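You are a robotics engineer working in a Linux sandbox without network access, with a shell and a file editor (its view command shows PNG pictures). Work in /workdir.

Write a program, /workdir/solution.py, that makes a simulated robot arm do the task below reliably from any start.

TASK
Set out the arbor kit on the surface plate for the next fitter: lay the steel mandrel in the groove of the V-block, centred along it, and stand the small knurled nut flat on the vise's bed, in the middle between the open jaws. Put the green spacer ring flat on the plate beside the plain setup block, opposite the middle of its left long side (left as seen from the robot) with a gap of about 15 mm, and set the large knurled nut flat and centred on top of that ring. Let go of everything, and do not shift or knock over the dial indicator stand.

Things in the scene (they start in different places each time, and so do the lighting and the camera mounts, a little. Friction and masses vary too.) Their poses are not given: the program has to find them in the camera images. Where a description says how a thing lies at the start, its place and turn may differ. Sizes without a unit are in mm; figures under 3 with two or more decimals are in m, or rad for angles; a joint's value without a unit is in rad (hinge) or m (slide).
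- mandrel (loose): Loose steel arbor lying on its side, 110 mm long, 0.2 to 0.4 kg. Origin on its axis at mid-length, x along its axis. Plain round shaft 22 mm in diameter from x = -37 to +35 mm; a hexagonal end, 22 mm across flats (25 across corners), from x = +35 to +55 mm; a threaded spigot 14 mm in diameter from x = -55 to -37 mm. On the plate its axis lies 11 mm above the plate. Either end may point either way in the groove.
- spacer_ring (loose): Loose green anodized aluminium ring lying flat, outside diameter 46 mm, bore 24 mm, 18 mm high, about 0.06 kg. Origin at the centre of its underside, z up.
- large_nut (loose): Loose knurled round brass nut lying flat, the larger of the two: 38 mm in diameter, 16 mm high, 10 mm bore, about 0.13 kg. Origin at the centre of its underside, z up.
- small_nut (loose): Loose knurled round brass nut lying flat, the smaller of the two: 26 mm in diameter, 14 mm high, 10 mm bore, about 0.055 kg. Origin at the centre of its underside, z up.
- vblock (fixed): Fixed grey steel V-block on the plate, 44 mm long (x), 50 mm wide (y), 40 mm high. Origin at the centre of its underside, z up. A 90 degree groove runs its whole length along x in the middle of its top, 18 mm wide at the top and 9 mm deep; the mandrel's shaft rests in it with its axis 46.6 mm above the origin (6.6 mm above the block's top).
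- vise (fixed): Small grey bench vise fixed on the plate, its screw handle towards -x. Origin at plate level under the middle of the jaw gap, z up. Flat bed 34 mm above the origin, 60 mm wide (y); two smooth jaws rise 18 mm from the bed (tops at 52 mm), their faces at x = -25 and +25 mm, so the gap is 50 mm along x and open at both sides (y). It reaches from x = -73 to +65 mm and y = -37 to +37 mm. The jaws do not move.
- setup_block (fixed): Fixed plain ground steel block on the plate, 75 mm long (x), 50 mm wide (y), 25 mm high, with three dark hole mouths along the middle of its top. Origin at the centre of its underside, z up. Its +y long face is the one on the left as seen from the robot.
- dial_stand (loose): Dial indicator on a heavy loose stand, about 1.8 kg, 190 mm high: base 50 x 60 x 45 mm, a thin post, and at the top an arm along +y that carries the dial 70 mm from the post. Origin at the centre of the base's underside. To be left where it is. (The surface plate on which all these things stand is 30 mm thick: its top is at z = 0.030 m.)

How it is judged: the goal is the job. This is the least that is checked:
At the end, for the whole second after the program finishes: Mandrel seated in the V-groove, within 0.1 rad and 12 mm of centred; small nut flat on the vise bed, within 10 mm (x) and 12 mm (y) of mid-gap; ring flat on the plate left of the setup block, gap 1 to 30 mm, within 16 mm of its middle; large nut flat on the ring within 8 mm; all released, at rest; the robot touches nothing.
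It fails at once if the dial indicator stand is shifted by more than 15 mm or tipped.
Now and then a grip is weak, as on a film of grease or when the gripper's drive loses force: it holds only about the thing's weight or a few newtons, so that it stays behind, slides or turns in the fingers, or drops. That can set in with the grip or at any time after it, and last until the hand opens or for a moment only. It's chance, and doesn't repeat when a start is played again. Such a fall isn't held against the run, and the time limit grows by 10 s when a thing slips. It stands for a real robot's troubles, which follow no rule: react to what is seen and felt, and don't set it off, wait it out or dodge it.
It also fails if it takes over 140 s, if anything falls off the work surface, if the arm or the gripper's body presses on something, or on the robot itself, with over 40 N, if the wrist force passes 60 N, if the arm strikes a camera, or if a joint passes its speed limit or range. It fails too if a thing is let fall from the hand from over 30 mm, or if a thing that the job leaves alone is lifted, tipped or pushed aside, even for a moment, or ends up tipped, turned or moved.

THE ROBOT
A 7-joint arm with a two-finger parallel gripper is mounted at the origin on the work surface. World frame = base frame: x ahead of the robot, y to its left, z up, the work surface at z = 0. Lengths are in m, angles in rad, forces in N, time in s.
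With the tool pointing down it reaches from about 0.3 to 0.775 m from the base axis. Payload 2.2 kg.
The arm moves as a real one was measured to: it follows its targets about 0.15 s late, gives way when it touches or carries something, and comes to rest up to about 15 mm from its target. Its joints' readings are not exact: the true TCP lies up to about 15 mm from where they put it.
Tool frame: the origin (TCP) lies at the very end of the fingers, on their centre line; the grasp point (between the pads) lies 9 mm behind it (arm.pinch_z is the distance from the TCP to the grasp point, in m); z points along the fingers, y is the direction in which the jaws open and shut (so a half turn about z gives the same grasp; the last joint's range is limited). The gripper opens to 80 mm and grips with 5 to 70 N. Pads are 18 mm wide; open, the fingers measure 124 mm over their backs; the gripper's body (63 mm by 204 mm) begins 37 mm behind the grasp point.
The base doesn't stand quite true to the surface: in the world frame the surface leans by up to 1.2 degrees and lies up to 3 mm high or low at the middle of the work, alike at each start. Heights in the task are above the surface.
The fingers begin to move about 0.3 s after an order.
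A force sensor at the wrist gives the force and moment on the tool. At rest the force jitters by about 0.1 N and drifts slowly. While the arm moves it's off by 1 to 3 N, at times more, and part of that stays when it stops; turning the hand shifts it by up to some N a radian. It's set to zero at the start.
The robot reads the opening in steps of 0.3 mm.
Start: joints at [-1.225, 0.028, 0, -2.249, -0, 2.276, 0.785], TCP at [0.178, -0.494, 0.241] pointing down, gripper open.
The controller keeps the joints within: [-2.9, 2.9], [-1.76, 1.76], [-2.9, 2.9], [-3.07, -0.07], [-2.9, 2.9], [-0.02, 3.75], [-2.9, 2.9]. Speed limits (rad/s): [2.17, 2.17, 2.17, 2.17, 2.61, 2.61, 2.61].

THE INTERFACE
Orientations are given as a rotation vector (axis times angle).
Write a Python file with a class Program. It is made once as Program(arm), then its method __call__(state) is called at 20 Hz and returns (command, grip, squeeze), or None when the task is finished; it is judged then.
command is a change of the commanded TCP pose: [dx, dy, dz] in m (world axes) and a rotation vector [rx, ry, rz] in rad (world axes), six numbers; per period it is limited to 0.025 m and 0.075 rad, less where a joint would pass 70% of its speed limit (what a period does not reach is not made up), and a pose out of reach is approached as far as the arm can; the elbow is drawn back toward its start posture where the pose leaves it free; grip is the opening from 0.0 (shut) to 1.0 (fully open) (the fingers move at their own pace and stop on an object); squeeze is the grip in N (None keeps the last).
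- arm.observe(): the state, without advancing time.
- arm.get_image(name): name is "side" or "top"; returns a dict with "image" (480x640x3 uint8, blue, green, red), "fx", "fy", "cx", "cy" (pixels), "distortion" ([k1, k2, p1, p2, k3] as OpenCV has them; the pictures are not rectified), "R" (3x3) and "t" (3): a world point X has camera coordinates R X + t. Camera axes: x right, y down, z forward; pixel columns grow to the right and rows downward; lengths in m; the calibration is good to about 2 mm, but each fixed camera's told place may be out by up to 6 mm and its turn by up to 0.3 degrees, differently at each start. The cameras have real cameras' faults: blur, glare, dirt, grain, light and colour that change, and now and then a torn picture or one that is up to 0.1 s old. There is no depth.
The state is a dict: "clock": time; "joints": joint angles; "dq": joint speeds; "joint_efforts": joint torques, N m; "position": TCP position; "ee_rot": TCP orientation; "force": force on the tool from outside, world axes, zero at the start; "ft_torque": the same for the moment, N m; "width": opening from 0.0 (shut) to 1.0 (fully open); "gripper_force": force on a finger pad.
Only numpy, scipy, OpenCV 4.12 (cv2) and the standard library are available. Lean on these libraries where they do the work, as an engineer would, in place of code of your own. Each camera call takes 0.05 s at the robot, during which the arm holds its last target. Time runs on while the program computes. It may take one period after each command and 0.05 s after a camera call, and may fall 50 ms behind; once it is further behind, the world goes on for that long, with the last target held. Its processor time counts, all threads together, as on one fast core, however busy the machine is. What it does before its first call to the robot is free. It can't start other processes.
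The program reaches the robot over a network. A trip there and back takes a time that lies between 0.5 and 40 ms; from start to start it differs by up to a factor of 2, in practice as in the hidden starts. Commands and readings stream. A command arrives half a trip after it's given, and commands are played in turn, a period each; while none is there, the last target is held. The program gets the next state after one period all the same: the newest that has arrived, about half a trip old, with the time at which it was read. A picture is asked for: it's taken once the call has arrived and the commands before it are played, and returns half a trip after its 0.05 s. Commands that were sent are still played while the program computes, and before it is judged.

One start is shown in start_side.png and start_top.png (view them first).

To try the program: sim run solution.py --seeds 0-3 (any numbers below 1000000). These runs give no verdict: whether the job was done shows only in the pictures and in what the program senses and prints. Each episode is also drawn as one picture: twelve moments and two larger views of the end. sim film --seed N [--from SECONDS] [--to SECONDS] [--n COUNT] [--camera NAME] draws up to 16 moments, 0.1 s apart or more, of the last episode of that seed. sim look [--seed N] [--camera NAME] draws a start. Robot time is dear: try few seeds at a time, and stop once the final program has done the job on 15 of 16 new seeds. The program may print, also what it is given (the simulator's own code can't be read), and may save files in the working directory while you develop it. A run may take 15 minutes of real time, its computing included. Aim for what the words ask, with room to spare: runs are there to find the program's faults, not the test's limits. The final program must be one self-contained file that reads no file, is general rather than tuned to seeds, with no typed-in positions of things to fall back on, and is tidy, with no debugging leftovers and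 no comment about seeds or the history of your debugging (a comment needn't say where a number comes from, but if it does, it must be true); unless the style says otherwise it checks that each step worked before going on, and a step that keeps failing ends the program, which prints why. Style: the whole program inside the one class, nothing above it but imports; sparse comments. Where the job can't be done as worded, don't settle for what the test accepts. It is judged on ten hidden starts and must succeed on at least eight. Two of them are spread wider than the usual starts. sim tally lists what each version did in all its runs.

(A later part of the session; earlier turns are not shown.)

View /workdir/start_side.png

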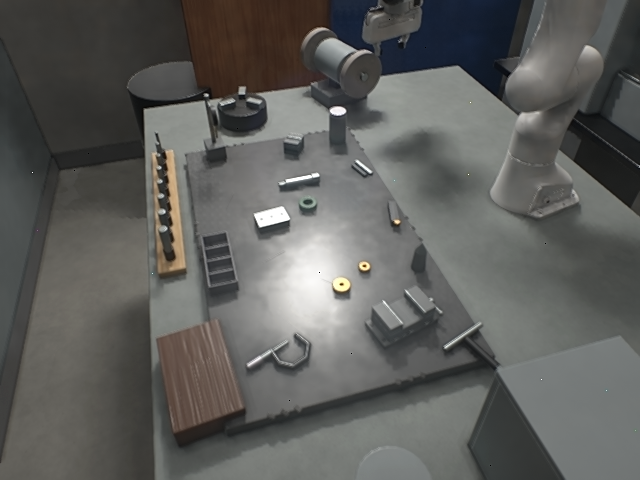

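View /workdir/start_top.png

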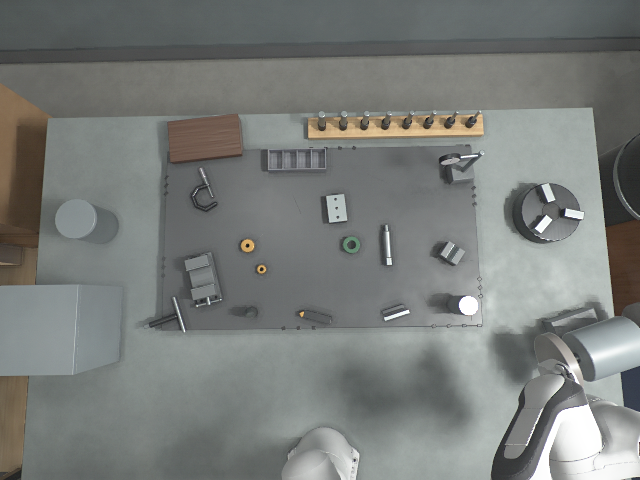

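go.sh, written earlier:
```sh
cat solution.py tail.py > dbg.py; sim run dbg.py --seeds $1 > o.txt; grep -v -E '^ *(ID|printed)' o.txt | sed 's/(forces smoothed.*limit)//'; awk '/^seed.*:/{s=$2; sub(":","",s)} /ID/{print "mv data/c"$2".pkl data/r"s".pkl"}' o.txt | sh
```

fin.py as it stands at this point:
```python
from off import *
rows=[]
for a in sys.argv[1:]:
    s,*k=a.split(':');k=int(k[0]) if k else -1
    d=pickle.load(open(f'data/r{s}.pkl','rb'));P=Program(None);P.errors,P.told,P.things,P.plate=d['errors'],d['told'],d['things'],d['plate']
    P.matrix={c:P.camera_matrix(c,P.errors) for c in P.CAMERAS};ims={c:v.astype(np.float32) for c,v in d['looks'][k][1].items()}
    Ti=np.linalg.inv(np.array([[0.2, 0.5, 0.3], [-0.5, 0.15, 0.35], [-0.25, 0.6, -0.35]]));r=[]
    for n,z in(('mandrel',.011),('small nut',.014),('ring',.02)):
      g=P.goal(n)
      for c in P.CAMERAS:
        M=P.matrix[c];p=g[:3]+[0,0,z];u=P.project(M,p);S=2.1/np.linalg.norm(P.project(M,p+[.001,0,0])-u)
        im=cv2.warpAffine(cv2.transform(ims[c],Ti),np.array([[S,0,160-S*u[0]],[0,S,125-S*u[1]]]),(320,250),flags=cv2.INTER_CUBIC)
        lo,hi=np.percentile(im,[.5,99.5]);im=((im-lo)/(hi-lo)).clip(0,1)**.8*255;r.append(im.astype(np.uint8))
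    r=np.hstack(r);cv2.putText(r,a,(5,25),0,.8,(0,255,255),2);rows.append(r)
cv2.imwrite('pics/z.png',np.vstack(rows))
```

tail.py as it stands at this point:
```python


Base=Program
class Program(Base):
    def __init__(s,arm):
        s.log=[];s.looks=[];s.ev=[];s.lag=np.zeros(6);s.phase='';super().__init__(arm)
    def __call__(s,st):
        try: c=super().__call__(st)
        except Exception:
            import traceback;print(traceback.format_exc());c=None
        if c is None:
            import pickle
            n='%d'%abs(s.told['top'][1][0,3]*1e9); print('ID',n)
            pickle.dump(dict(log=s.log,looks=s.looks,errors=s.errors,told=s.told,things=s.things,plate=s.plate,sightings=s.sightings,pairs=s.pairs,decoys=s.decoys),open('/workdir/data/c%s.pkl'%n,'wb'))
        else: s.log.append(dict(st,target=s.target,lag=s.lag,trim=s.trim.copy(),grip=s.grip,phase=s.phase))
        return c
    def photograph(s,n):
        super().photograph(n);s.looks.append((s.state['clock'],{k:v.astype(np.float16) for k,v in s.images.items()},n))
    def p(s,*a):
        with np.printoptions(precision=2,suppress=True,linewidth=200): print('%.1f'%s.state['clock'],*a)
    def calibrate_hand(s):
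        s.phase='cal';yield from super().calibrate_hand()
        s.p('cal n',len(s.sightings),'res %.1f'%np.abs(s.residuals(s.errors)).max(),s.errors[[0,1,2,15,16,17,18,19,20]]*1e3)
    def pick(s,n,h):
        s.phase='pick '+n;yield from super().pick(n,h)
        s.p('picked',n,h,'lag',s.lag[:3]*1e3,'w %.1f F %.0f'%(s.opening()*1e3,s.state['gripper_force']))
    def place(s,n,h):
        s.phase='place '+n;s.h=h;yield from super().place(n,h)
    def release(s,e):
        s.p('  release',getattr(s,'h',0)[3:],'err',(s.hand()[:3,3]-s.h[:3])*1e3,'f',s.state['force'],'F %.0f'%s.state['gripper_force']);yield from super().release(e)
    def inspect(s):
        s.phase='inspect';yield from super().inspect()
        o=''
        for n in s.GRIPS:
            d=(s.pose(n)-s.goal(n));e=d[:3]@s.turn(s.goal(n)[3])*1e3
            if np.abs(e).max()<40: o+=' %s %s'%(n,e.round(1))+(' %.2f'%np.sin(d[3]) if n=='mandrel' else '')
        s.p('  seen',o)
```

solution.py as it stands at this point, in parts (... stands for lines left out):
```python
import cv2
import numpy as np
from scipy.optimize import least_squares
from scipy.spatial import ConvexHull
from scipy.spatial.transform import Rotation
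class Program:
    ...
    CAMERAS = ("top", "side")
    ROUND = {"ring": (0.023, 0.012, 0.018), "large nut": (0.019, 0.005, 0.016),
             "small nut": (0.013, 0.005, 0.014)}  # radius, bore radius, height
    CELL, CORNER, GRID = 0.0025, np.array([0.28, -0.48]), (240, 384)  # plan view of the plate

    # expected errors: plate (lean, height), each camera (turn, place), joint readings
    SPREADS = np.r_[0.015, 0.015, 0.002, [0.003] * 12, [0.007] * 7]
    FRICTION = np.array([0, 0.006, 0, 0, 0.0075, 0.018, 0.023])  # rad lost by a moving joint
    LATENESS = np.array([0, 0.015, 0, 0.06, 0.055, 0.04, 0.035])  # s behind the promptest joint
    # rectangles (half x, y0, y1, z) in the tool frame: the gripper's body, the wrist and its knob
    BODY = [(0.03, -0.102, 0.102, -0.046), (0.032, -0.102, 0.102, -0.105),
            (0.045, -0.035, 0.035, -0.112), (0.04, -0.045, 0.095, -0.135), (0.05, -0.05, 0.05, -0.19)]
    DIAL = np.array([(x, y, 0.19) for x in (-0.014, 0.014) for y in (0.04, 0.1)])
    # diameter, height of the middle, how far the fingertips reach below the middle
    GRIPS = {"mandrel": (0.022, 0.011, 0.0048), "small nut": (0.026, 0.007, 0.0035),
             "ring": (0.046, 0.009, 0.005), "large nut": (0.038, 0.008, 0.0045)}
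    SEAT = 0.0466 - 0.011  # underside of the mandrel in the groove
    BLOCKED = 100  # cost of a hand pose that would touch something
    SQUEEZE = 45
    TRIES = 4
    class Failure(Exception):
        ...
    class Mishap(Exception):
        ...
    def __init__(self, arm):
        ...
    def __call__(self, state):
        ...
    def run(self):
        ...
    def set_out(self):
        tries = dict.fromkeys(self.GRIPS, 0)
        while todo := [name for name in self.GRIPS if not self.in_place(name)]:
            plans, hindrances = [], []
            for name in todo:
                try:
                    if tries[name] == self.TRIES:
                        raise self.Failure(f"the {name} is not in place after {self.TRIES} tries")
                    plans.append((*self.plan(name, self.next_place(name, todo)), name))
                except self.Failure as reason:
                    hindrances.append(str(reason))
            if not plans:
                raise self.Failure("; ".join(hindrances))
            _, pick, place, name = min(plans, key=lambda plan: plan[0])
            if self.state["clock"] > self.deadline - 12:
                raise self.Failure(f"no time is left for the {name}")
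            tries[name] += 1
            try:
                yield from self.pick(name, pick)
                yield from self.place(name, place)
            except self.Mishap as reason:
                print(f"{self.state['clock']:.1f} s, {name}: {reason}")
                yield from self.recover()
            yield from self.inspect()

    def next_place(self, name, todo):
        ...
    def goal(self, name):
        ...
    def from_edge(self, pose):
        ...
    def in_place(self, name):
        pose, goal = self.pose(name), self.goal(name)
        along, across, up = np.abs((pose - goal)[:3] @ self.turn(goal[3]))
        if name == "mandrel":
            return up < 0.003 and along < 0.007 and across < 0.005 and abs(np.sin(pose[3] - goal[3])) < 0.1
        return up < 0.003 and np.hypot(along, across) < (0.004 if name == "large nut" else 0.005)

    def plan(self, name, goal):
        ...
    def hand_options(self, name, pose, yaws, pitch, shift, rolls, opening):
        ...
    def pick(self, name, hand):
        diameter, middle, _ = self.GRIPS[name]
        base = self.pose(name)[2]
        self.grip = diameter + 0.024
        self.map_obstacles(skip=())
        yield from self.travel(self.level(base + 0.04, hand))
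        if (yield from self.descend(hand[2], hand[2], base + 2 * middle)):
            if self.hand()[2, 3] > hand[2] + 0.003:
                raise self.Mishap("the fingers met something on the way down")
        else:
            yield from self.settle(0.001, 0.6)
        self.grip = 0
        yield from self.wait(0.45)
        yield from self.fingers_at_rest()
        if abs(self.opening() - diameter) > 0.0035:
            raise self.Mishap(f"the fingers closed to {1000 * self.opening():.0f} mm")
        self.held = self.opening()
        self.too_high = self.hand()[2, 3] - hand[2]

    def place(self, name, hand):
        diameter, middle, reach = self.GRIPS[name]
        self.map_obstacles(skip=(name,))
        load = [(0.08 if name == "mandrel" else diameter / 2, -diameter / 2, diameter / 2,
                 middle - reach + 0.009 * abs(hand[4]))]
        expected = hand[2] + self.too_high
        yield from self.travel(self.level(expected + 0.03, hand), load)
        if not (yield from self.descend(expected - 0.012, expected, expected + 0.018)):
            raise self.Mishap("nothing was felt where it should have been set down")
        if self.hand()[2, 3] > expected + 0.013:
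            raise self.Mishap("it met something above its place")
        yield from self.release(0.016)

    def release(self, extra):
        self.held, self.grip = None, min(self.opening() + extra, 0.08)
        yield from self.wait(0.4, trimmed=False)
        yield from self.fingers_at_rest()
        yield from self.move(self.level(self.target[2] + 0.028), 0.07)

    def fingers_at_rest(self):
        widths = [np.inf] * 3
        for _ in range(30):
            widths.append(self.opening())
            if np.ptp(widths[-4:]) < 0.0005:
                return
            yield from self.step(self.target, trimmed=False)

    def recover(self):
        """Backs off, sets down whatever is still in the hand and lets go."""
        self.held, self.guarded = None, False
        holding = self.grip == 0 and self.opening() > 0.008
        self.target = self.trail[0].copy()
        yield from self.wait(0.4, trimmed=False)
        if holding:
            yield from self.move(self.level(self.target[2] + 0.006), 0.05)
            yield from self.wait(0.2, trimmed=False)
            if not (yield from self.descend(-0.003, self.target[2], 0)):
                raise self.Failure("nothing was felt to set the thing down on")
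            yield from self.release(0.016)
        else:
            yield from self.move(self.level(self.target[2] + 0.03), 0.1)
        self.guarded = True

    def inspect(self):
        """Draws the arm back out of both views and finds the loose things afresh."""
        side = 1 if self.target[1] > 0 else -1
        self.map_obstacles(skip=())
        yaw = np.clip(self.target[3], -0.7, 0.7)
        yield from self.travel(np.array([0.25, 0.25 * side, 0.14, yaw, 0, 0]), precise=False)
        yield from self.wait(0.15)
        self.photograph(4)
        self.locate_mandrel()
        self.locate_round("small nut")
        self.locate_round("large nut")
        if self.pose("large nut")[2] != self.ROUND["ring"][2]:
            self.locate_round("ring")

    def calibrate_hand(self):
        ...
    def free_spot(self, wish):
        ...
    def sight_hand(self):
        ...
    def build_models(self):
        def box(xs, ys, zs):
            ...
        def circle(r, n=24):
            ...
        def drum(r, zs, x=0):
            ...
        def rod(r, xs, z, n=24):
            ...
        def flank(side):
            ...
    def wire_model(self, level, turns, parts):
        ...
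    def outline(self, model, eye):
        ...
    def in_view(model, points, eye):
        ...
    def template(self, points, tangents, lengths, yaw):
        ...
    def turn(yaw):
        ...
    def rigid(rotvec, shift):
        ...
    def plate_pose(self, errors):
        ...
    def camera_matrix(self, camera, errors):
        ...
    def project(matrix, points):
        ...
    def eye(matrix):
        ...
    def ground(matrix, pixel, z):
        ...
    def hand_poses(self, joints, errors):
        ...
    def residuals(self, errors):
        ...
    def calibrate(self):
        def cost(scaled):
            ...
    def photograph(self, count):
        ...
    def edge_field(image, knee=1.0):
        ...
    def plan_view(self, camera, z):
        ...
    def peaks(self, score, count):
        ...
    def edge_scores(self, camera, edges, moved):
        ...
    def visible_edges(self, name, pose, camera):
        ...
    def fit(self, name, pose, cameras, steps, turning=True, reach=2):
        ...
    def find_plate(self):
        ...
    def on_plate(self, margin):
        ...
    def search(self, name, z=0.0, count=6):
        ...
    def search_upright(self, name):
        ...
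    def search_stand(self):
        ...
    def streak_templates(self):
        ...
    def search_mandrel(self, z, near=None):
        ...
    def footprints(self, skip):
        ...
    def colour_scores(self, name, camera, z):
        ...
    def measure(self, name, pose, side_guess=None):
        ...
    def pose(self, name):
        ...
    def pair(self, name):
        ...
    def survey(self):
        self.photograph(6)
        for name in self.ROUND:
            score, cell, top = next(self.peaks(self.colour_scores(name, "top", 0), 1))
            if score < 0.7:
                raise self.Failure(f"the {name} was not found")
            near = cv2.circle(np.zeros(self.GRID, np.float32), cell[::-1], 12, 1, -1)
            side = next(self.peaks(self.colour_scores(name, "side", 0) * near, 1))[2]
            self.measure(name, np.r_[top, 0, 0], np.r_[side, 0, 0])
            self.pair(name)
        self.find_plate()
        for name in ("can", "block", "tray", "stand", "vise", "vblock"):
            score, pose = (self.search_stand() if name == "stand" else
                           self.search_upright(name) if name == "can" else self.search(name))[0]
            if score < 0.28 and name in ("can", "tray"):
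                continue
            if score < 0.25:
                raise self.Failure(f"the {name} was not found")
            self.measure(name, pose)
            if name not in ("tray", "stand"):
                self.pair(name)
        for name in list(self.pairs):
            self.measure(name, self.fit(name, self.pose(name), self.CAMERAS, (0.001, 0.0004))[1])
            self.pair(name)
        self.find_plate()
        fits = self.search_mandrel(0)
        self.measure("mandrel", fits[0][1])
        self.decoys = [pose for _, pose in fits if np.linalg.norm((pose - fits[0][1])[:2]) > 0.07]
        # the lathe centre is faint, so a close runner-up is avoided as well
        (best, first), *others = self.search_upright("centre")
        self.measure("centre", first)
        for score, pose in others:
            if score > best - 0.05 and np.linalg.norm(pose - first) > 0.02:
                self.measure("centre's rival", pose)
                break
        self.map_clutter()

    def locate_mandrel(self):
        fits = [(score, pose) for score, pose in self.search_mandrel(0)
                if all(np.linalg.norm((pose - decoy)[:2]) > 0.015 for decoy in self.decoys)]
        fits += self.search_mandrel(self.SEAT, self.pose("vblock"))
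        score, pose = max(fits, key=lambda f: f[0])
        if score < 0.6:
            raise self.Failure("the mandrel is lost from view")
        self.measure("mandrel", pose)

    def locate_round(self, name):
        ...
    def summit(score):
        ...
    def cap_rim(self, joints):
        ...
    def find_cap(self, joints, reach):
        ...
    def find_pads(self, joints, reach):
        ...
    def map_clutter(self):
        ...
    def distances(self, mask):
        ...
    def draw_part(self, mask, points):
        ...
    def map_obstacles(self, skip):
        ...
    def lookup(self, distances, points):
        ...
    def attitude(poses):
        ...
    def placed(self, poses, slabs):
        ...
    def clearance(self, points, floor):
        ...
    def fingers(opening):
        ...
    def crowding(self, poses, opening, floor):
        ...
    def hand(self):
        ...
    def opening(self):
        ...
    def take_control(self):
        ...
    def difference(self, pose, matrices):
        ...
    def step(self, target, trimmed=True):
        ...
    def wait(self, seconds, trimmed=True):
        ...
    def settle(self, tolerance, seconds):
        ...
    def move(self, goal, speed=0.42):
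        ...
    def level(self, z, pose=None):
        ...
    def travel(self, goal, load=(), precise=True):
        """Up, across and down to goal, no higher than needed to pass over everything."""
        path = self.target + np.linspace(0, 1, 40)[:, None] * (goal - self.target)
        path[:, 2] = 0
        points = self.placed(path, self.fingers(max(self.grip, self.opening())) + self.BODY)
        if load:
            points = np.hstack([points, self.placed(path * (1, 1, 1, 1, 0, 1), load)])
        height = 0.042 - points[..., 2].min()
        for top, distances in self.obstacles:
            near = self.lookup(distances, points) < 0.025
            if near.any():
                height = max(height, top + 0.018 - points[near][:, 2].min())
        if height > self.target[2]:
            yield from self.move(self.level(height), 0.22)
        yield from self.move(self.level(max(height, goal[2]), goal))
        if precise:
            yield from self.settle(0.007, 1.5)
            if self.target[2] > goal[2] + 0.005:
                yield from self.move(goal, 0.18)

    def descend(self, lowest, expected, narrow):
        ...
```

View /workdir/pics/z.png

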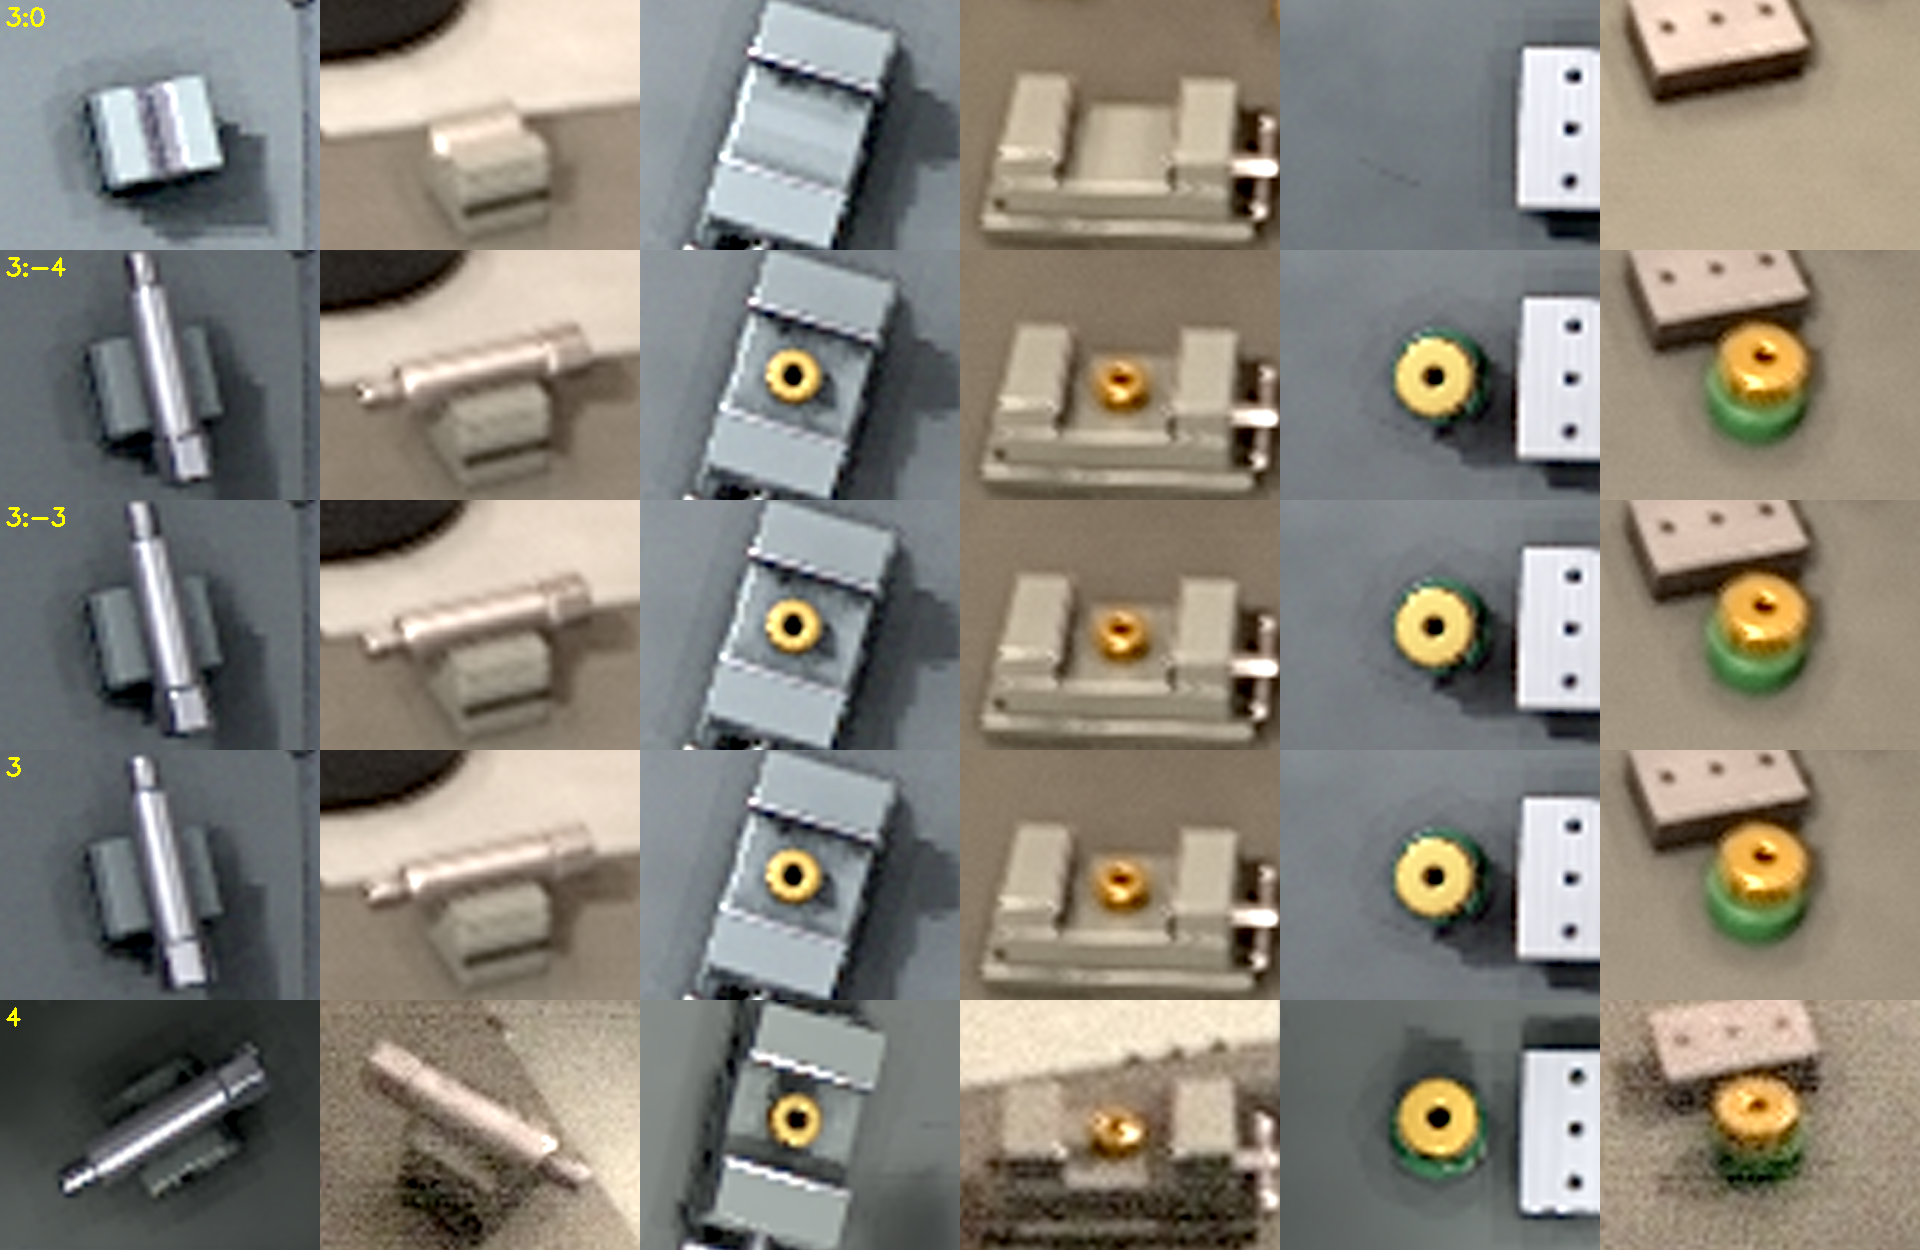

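```bash
cd /workdir; cat > idn2.py <<'E'
import sys
src=open('idn.py').read();exec(src[:src.index('W=np')].replace("log,sh=","#"))
W=np.array([1,1,1,.25,.25,.25])[:,None]
for acc in(0,1):
  A=[];b=[]
  for s in sys.argv[1:]:
    log=pickle.load(open(f'data/r{s}.pkl','rb'))['log']
    for i in range(8,len(log)-2):
      l=log[i]
      if l['force'][2]>2.5 or log[i+1]['clock']-log[i-8]['clock']>.47: continue
      J=jac(l['joints'])*W;dq=l['dq'];dd=(log[i+1]['dq']-log[i-1]['dq'])/.1
      if np.abs(dq).max()<.03: continue
      A.append(np.c_[J*dq,J*np.tanh(dq/.015),J,J*dd*acc]);b.append((l['lag']+log[i-3]['trim'])*W[:,0])
  A=np.vstack(A);b=np.concatenate(b);x=np.linalg.lstsq(A,b,rcond=None)[0]
  print(b.std(),(b-A@x).std(),(b-A@x).reshape(-1,6).std(0));print(x.reshape(4,7))
E
python3 idn2.py 3 4; python3 idn2.py 3;python3 idn2.py 4
```

```text
0.006218114158491524 0.0036186103542328717 [0.0038 0.003  0.0046 0.0025 0.0033 0.0041]
[[-0.0055  0.0621  0.026   0.002  -0.0484  0.0476 -0.003 ]
 [ 0.0016 -0.0034  0.0008  0.0057  0.0094  0.0009  0.0015]
 [ 0.0077  0.0004 -0.006  -0.002  -0.003   0.0074  0.0072]
 [ 0.      0.      0.      0.      0.      0.      0.    ]]
0.006218114158491524 0.00346451957723564 [0.0037 0.003  0.004  0.0025 0.0032 0.004 ]
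[[-0.0051  0.0651  0.0235  0.0069 -0.0488  0.053  -0.0027]
 [ 0.0015 -0.0041  0.0009  0.0039  0.0097  0.0007  0.0015]
 [ 0.0079  0.0012 -0.0061 -0.0017 -0.0029  0.0078  0.0072]
 [ 0.0018  0.0057 -0.0009  0.0025  0.0039  0.0035 -0.0009]]
0.006468608281787934 0.0035593274825886628 [0.0033 0.0026 0.0049 0.0026 0.0036 0.0036]
[[-0.0131  0.0602  0.0263  0.0007 -0.0357  0.0444 -0.0184]
 [ 0.0029 -0.0038  0.0015  0.0055  0.0077  0.0022  0.0051]
 [ 0.0083 -0.0009 -0.0072 -0.0074 -0.0035  0.0142  0.0043]
 [ 0.      0.      0.      0.      0.      0.      0.    ]]
0.006468608281787934 0.0033861375709693152 [0.0033 0.0026 0.0043 0.0026 0.0035 0.0036]
[[-0.0129  0.063   0.0244  0.0053 -0.0376  0.0494 -0.0185]
 [ 0.0028 -0.0045  0.0015  0.0037  0.008   0.002   0.0052]
 [ 0.0084 -0.     -0.0074 -0.0072 -0.0034  0.0147  0.0043]
 [ 0.0017  0.006  -0.0012  0.0027  0.0029  0.0041 -0.0004]]
0.005652405648670225 0.0033382038224326195 [0.0042 0.0032 0.0034 0.0021 0.0022 0.0042]
[[ 0.0062  0.0663  0.0292  0.005  -0.0473  0.0536  0.0068]
 [-0.0014 -0.0021 -0.0003  0.0066  0.0092 -0.0008  0.0007]
 [ 0.0093  0.0015 -0.0055  0.0066 -0.0006 -0.0051  0.0113]
 [ 0.      0.      0.      0.      0.      0.      0.    ]]
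0.005652405648670225 0.003185430421773984 [0.0042 0.0031 0.0027 0.0021 0.002  0.0042]
[[ 0.0069  0.0697  0.0254  0.0108 -0.0454  0.0597  0.0076]
 [-0.0015 -0.0029 -0.0001  0.0046  0.0093 -0.0011  0.0003]
 [ 0.0099  0.0021 -0.006   0.0068 -0.0003 -0.0047  0.0111]
 [ 0.0019  0.0056 -0.0004  0.0023  0.0061  0.0025 -0.001 ]]
```

```bash
cd /workdir; cat > ed.py <<'E'
s=open('solution.py').read()
def rep(a,b):
    global s
    assert s.count(a)==1,(s.count(a),a)
    s=s.replace(a,b)
def between(a,b,new):
    global s
    i=s.index(a);j=s.index(b,i);s=s[:i]+new+s[j:]
def save(): open('solution.py','w').write(s)
E
python3 - <<'E'
exec(open('ed.py').read())
rep("[0, 0.006, 0, 0, 0.0075, 0.018, 0.023]","[1.5, 3, 1, 5, 15, 19, 24]")
rep("[0, 0.015, 0, 0.06, 0.055, 0.04, 0.035]","[0, 75, 25, 60, 15, 88, 33]")
rep("])  # rad lost","]) / 1000  # rad lost");rep("])  # s behind","]) / 1000  # s behind")
rep("yield from self.recover()","yield from self.recover(name, pick)")
rep("along < 0.007 and across < 0.005 and abs(np.sin(pose[3] - goal[3])) < 0.1","along < 0.007 and across < 0.007 and abs(np.sin(pose[3] - goal[3])) < 0.1")
rep("if abs(self.opening() - diameter) > 0.0035:","if not -0.006 < self.opening() - diameter < 0.003:")
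between("    def place(self","    def release(",'''    def place(self, name, hand):
        self.map_obstacles(skip=(name,))
        yield from self.move(self.level(self.target[2] + 0.008), 0.04)
        if self.state["gripper_force"] < self.SQUEEZE / 2:
            raise self.Mishap("the grip is weak")
        expected = hand[2] + self.too_high
        if not (yield from self.set_down(name, self.level(expected, hand))):
            raise self.Mishap("nothing was felt where it should have been set down")
        if self.hand()[2, 3] > expected + 0.013:
            raise self.Mishap("it met something above its place")
        yield from self.release()

    def set_down(self, name, hand):
        diameter, middle, reach = self.GRIPS[name]
        load = [(0.08 if name == "mandrel" else diameter / 2, -diameter / 2, diameter / 2,
                 middle - reach + 0.009 * abs(hand[4]))]
        if np.abs(hand - self.target)[[0, 1, 3]].max() > 1e-6:
            yield from self.travel(self.level(hand[2] + 0.03, hand), load)
        return (yield from self.descend(hand[2] - 0.012, hand[2], hand[2] + 0.018))

''')
rep("def release(self, extra):","def release(self):");rep("self.opening() + extra","self.opening() + 0.018")
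between("    def recover(","    def inspect(",'''    def recover(self, name, origin):
        """Backs off and puts whatever is still in the hand back where it came from."""
        self.held, self.guarded = None, False
        if np.linalg.norm(self.state["force"]) > 15:
            self.target = self.trail[0]
            self.trail = [self.target] * 7
        yield from self.wait(0.5, trimmed=False)
        if self.grip == 0 and self.opening() > 0.008:
            if not (yield from self.set_down(name, origin)):
                raise self.Failure(f"nothing was felt to put the {name} back on")
            yield from self.release()
        else:
            yield from self.move(self.level(self.target[2] + 0.02), 0.08)
        self.guarded = True

''')
rep("top + 0.018 - points","top + 0.022 - points")
rep('''        self.measure("mandrel", fits[0][1])''','''        self.measure_mandrel(fits[0][1])''')
rep('''        self.measure("mandrel", pose)
''','''        self.measure_mandrel(pose)

    def measure_mandrel(self, pose):
        """Its highlights give its direction better than its outline does."""
        view = cv2.GaussianBlur(self.plan_view("top", pose[2] + 0.015)[..., 0], (0, 0), 0.8)
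        along, across = np.moveaxis((self.cells - pose[:2]) @ self.turn(pose[3])[:2, :2], 2, 0)
        shaft = (np.abs(along) < 0.03) & (np.abs(across) < 0.012)
        slope = (cv2.Scharr(view, -1, 0, 1) + 1j * cv2.Scharr(view, -1, 1, 0))[shaft]
        correction = np.angle(-np.sum(slope ** 2) * np.exp(-2j * pose[3])) / 2
        pose = pose + (0, 0, 0, np.clip(correction, -0.15, 0.15))
        self.measure("mandrel", self.fit("mandrel", pose, self.CAMERAS, (0.001,), False)[1])
''')
save()
t=open('tail.py').read()
t=t.replace("def release(s,e):","def release(s):\n        s.rel=(s.phase[6:],s.hand())").replace("super().release(e)","super().release()")
t=t.replace("        s.p('  seen',o)","""        if getattr(s,'rel',None) and s.rel[0] in s.ROUND and s.in_place(s.rel[0]):
            n,h=s.rel;s.ev.append((n,h,s.pose(n)));o+=' jaw %s %.1f'%(h[:2,1].round(2),1e3*(s.pose(n)[:2]-h[:2,3])@h[:2,1])
        s.rel=None;s.p('  seen',o)""").replace("dict(log=s.log,","dict(ev=s.ev,log=s.log,")
open('tail.py','w').write(t)
E
sh go.sh 5-8; python3 idn2.py 5 6 7 8; python3 fin.py 5 6 7 8
```

View /workdir/pics/z.png

```text
seed 5: ran (82.23 s, 2.99 s of it while the program computed)
  peaks : {'wrist_N': 11.46, 'joint_speed': 0.65}
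    17.9 cal n 9 res 1.7 [-20.12  -1.37   1.65  -0.94   7.81   6.02  -6.19   6.74   3.49]
    23.2 picked ring [ 0.51 -0.16  0.    1.2   0.    0.  ] lag [ 1.81 -1.01  1.74] w 44.8 F 45
    27.4   release [1.2 0.  0. ] err [ 0.37  0.18 -1.53] f [-0.99  0.29  7.1 ] F 45
    30.7   seen  ring [-0.4 -0.3  0. ] jaw [ 0.93 -0.37] 0.0
    36.6 picked large nut [0.64 0.2  0.   0.7  0.   0.  ] lag [ 0.27  0.28 -0.23] w 35.3 F 45
    41.1   release [1. 0. 0.] err [ 0.87 -0.66  0.47] f [-0.83 -0.12  3.46] F 45
    44.4   seen  ring [-0.4 -0.3  0. ] large nut [1.2 0.4 0. ] jaw [ 0.84 -0.54] -0.4
    49.5 picked mandrel [ 0.64 -0.3   0.01  0.84  0.    0.  ] lag [ 0.28  0.39 -0.48] w 21.0 F 45
    54.0   release [-0.54  0.    0.  ] err [-1.39 -2.28  0.47] f [-3.17 -2.69  3.45] F 45
    57.5   seen  mandrel [5.2 9.7 0. ] 0.03 ring [-0.4 -0.3  0. ] large nut [1.2 0.4 0. ]
    62.4 picked mandrel [ 0.63 -0.05  0.04 -0.51  0.    0.  ] lag [-1.04 -2.5  -1.11] w 21.6 F 43
    64.8   release [-0.54  0.    0.  ] err [ 1.32 -2.08  1.55] f [-1.25 -2.03  3.41] F 43
    68.3   seen  mandrel [-5.8 -1.   0. ] -0.03 ring [-0.4 -0.3  0. ] large nut [1.2 0.4 0. ]
    73.2 picked small nut [ 0.52  0.05  0.   -0.5   0.    0.  ] lag [ 0.14  0.34 -0.27] w 22.6 F 45
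    77.0   release [-0.37  0.   -0.11] err [1.87 0.63 0.83] f [-0.49 -0.13  4.37] F 45
    79.9   seen  mandrel [-5.8 -0.8  0. ] -0.03 small nut [0.6 3.7 0. ] ring [-0.4 -0.3  0. ] large nut [1.2 0.4 0. ] jaw [-0.36 -0.93] -2.8
    The kit is set out.
seed 6: ran (9.34 s, 1.43 s of it while the program computed)
  peaks : {'wrist_N': 13.98, 'joint_speed': 0.32}
    Stopped: the hand ran into something.
    Traceback (most recent call last):
      File "/workdir/dbg.py", line 1039, in __call__
        try: c=super().__call__(st)
               ~~~~~~~~~~~~~~~~^^^^
      File "/workdir/dbg.py", line 55, in __call__
        return next(self.steps, None)
      File "/workdir/dbg.py", line 68, in run
        yield from self.wait(0.3)
      File "/workdir/dbg.py", line 971, in wait
        yield from self.step(self.target, trimmed)
      File "/workdir/dbg.py", line 944, in step
        raise self.Mishap("the hand ran into something")
    program.Program.Mishap: the hand ran into something
    
seed 7: ran (128.41 s, 4.31 s of it while the program computed)
  peaks : {'wrist_N': 17.55, 'joint_speed': 0.65}
    17.3 cal n 9 res 1.2 [-19.78  -0.8    1.86   3.    10.01   4.74  -2.46   4.41   5.76]
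    22.5 picked ring [ 0.58 -0.14  0.    0.8   0.    0.  ] lag [ 1.5  -0.47  0.43] w 44.2 F 46
    22.8 s, ring: the grip is weak
    25.0   release [1.1 0.  0. ] err [ -27.7  -441.58   -3.91] f [-0.51 -0.13  6.79] F 3
    28.4   seen 
    33.6 picked ring [ 0.58 -0.14  0.    0.7   0.    0.  ] lag [ 0.7   0.2  -0.54] w 44.5 F 45
    34.0 s, ring: the grip is weak
    36.2   release [1.1 0.  0. ] err [ -28.27 -440.     -3.99] f [-0.64 -0.02  7.04] F 8
    39.6   seen 
    44.8 picked ring [ 0.58 -0.14  0.    0.7   0.    0.  ] lag [ 0.67  0.3  -0.48] w 44.2 F 45
    49.3   release [1.1 0.  0. ] err [ 0.35 -0.16  0.19] f [-1.25 -0.78  6.27] F 45
    52.8   seen  ring [-0.1 -0.2  0. ] jaw [ 0.89 -0.45] -0.3
    58.4 picked small nut [0.69 0.21 0.   0.3  0.   0.  ] lag [0.23 0.2  0.01] w 23.2 F 45
    63.2   release [0.27 0.   0.  ] err [ 1.14 -0.06 -0.04] f [-1.43  0.82  7.11] F 45
    66.3   seen  small nut [2.1 1.6 0. ] ring [-0.1 -0.2  0. ] jaw [ 0.26 -0.97] -1.9
    71.5 picked large nut [0.47 0.11 0.   0.   0.   0.  ] lag [-0.33  0.17 -0.12] w 35.6 F 45
    75.2   release [1.1 0.  0. ] err [-0.54 -0.05  0.36] f [-0.74 -0.4   1.8 ] F 45
    78.7   seen  small nut [2.2 1.8 0. ] ring [-0.1 -0.2  0. ] large nut [-0.8  1.7  0. ] jaw [ 0.89 -0.45] -1.0
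    84.0 picked mandrel [ 0.57  0.03  0.01 -0.84  0.    0.1 ] lag [1.61 0.38 0.94] w 21.0 F 45
    87.2   release [-0.65  0.    0.  ] err [ 0.55 -0.43 -0.31] f [-2.56 -2.43  3.06] F 45
    90.9   seen  mandrel [-3.1 -9.2  0. ] -0.04 small nut [2.2 1.9 0. ] ring [-0.1 -0.2  0. ] large nut [-0.8  1.6  0. ]
    95.7 picked mandrel [ 0.65  0.07  0.04 -0.69  0.    0.  ] lag [ 0.71  1.86 -0.18] w 24.8 F 37
    98.7   release [-0.65  0.    0.  ] err [ 3.79  1.02 -1.35] f [-0.18  0.27  2.37] F 42
    102.3   seen  small nut [2.2 1.8 0. ] ring [-0.1 -0.2  0. ] large nut [-0.8  1.6  0. ]
    107.7 picked mandrel [ 0.7   0.03  0.01 -0.67  0.    0.  ] lag [ 1.09  0.45 -0.05] w 18.4 F 42
    110.6   release [-0.65  0.    0.  ] err [-0.67  0.23 -1.55] f [-5.09 -0.45  5.63] F 45
    114.3   seen  small nut [2.2 1.8 0. ] ring [-0.1 -0.2  0. ] large nut [-0.8  1.7  0. ]
    119.6 picked mandrel [ 0.7   0.03  0.01 -0.52  0.    0.  ] lag [ 1.13  0.33 -0.17] w 18.1 F 42
    122.5   release [-0.65  0.    0.  ] err [-1.21 -0.22 -1.56] f [-3.06 -0.44  3.3 ] F 45
    126.1   seen  small nut [2.2 1.9 0. ] ring [-0.1 -0.2  0. ] large nut [-0.8  1.7  0. ]
    Stopped: the mandrel is not in place after 4 tries.
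seed 8: ran (73.3 s, 3.3 s of it while the program computed)
  peaks : {'wrist_N': 12.94, 'joint_speed': 0.85}
    17.6 cal n 8 res 1.8 [-20.15   0.85   1.51  -0.61   8.5    2.86  -3.93   5.73  -1.8 ]
    21.3 picked ring [0.57 0.26 0.   1.6  0.   0.  ] lag [0.94 1.   0.44] w 44.2 F 45
    26.6   release [1.6 0.  0. ] err [0.75 0.16 0.16] f [-0.18  1.53  4.57] F 45
    30.1   seen  ring [-1.9  0.1  0. ] jaw [1.   0.02] 1.1
    35.4 picked large nut [0.41 0.08 0.   1.1  0.   0.  ] lag [-0.48 -0.44 -0.09] w 35.6 F 45
    39.2   release [1.1 0.  0. ] err [ 0.9  -0.2   0.82] f [-0.24  1.07  4.72] F 45
    42.5   seen  ring [-1.9  0.1  0. ] large nut [ 1.6 -1.3  0. ] jaw [ 0.89 -0.45] 1.2
    47.5 picked small nut [ 0.46 -0.1   0.   -0.1   0.    0.  ] lag [-0.   -0.05 -0.38] w 22.6 F 45
    51.1   release [-0.12  0.    0.  ] err [ 1.32 -0.24  6.46] f [-0.52  0.08  7.13] F 45
    54.8   seen  small nut [1.6 2.5 0. ] ring [-1.9  0.1  0. ] large nut [ 1.6 -1.3  0. ] jaw [-0.12 -0.99] -2.6
    62.1 picked mandrel [ 0.64 -0.25  0.01  1.22  0.6   0.  ] lag [ 0.56  0.25 -0.8 ] w 21.0 F 44
    68.3   release [0.68 0.6  0.  ] err [ 0.02 -1.14  1.39] f [ 2.65 -0.33  0.96] F 44
    71.0   seen  mandrel [-5.3 -0.4  0. ] -0.01 small nut [1.6 2.3 0. ] ring [-1.9  0.1  0. ] large nut [ 1.6 -1.3  0. ]
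    The kit is set out.
seed 5 drawn, picture: /workdir/pics/film_71_5.png
seed 6 drawn, picture: /workdir/pics/film_71_6.png
seed 7 drawn, picture: /workdir/pics/film_71_7.png
seed 8 drawn, picture: /workdir/pics/film_71_8.png
4 run
0.003559087191922484 0.003328852982054445 [0.0045 0.003  0.0037 0.0026 0.0025 0.0031]
[[-0.0222  0.0034  0.0027  0.0004 -0.0523 -0.0124 -0.0169]
 [ 0.0023  0.0002  0.0007  0.0025  0.0078  0.0003  0.0066]
 [ 0.0052 -0.0037 -0.0043 -0.0019 -0.0005 -0.0036  0.0039]
 [ 0.      0.      0.      0.      0.      0.      0.    ]]
0.003559087191922484 0.0032111184399593526 [0.0043 0.0029 0.0034 0.0026 0.0025 0.0032]
[[-0.0209  0.0047  0.0005  0.002  -0.0517 -0.0122 -0.0168]
 [ 0.0022 -0.0001  0.0007  0.0017  0.0078  0.0004  0.0065]
 [ 0.0051 -0.0037 -0.0042 -0.0023 -0.0007 -0.0032  0.004 ]
 [ 0.0027  0.0044  0.0016  0.004   0.0025  0.0048  0.0001]]
```

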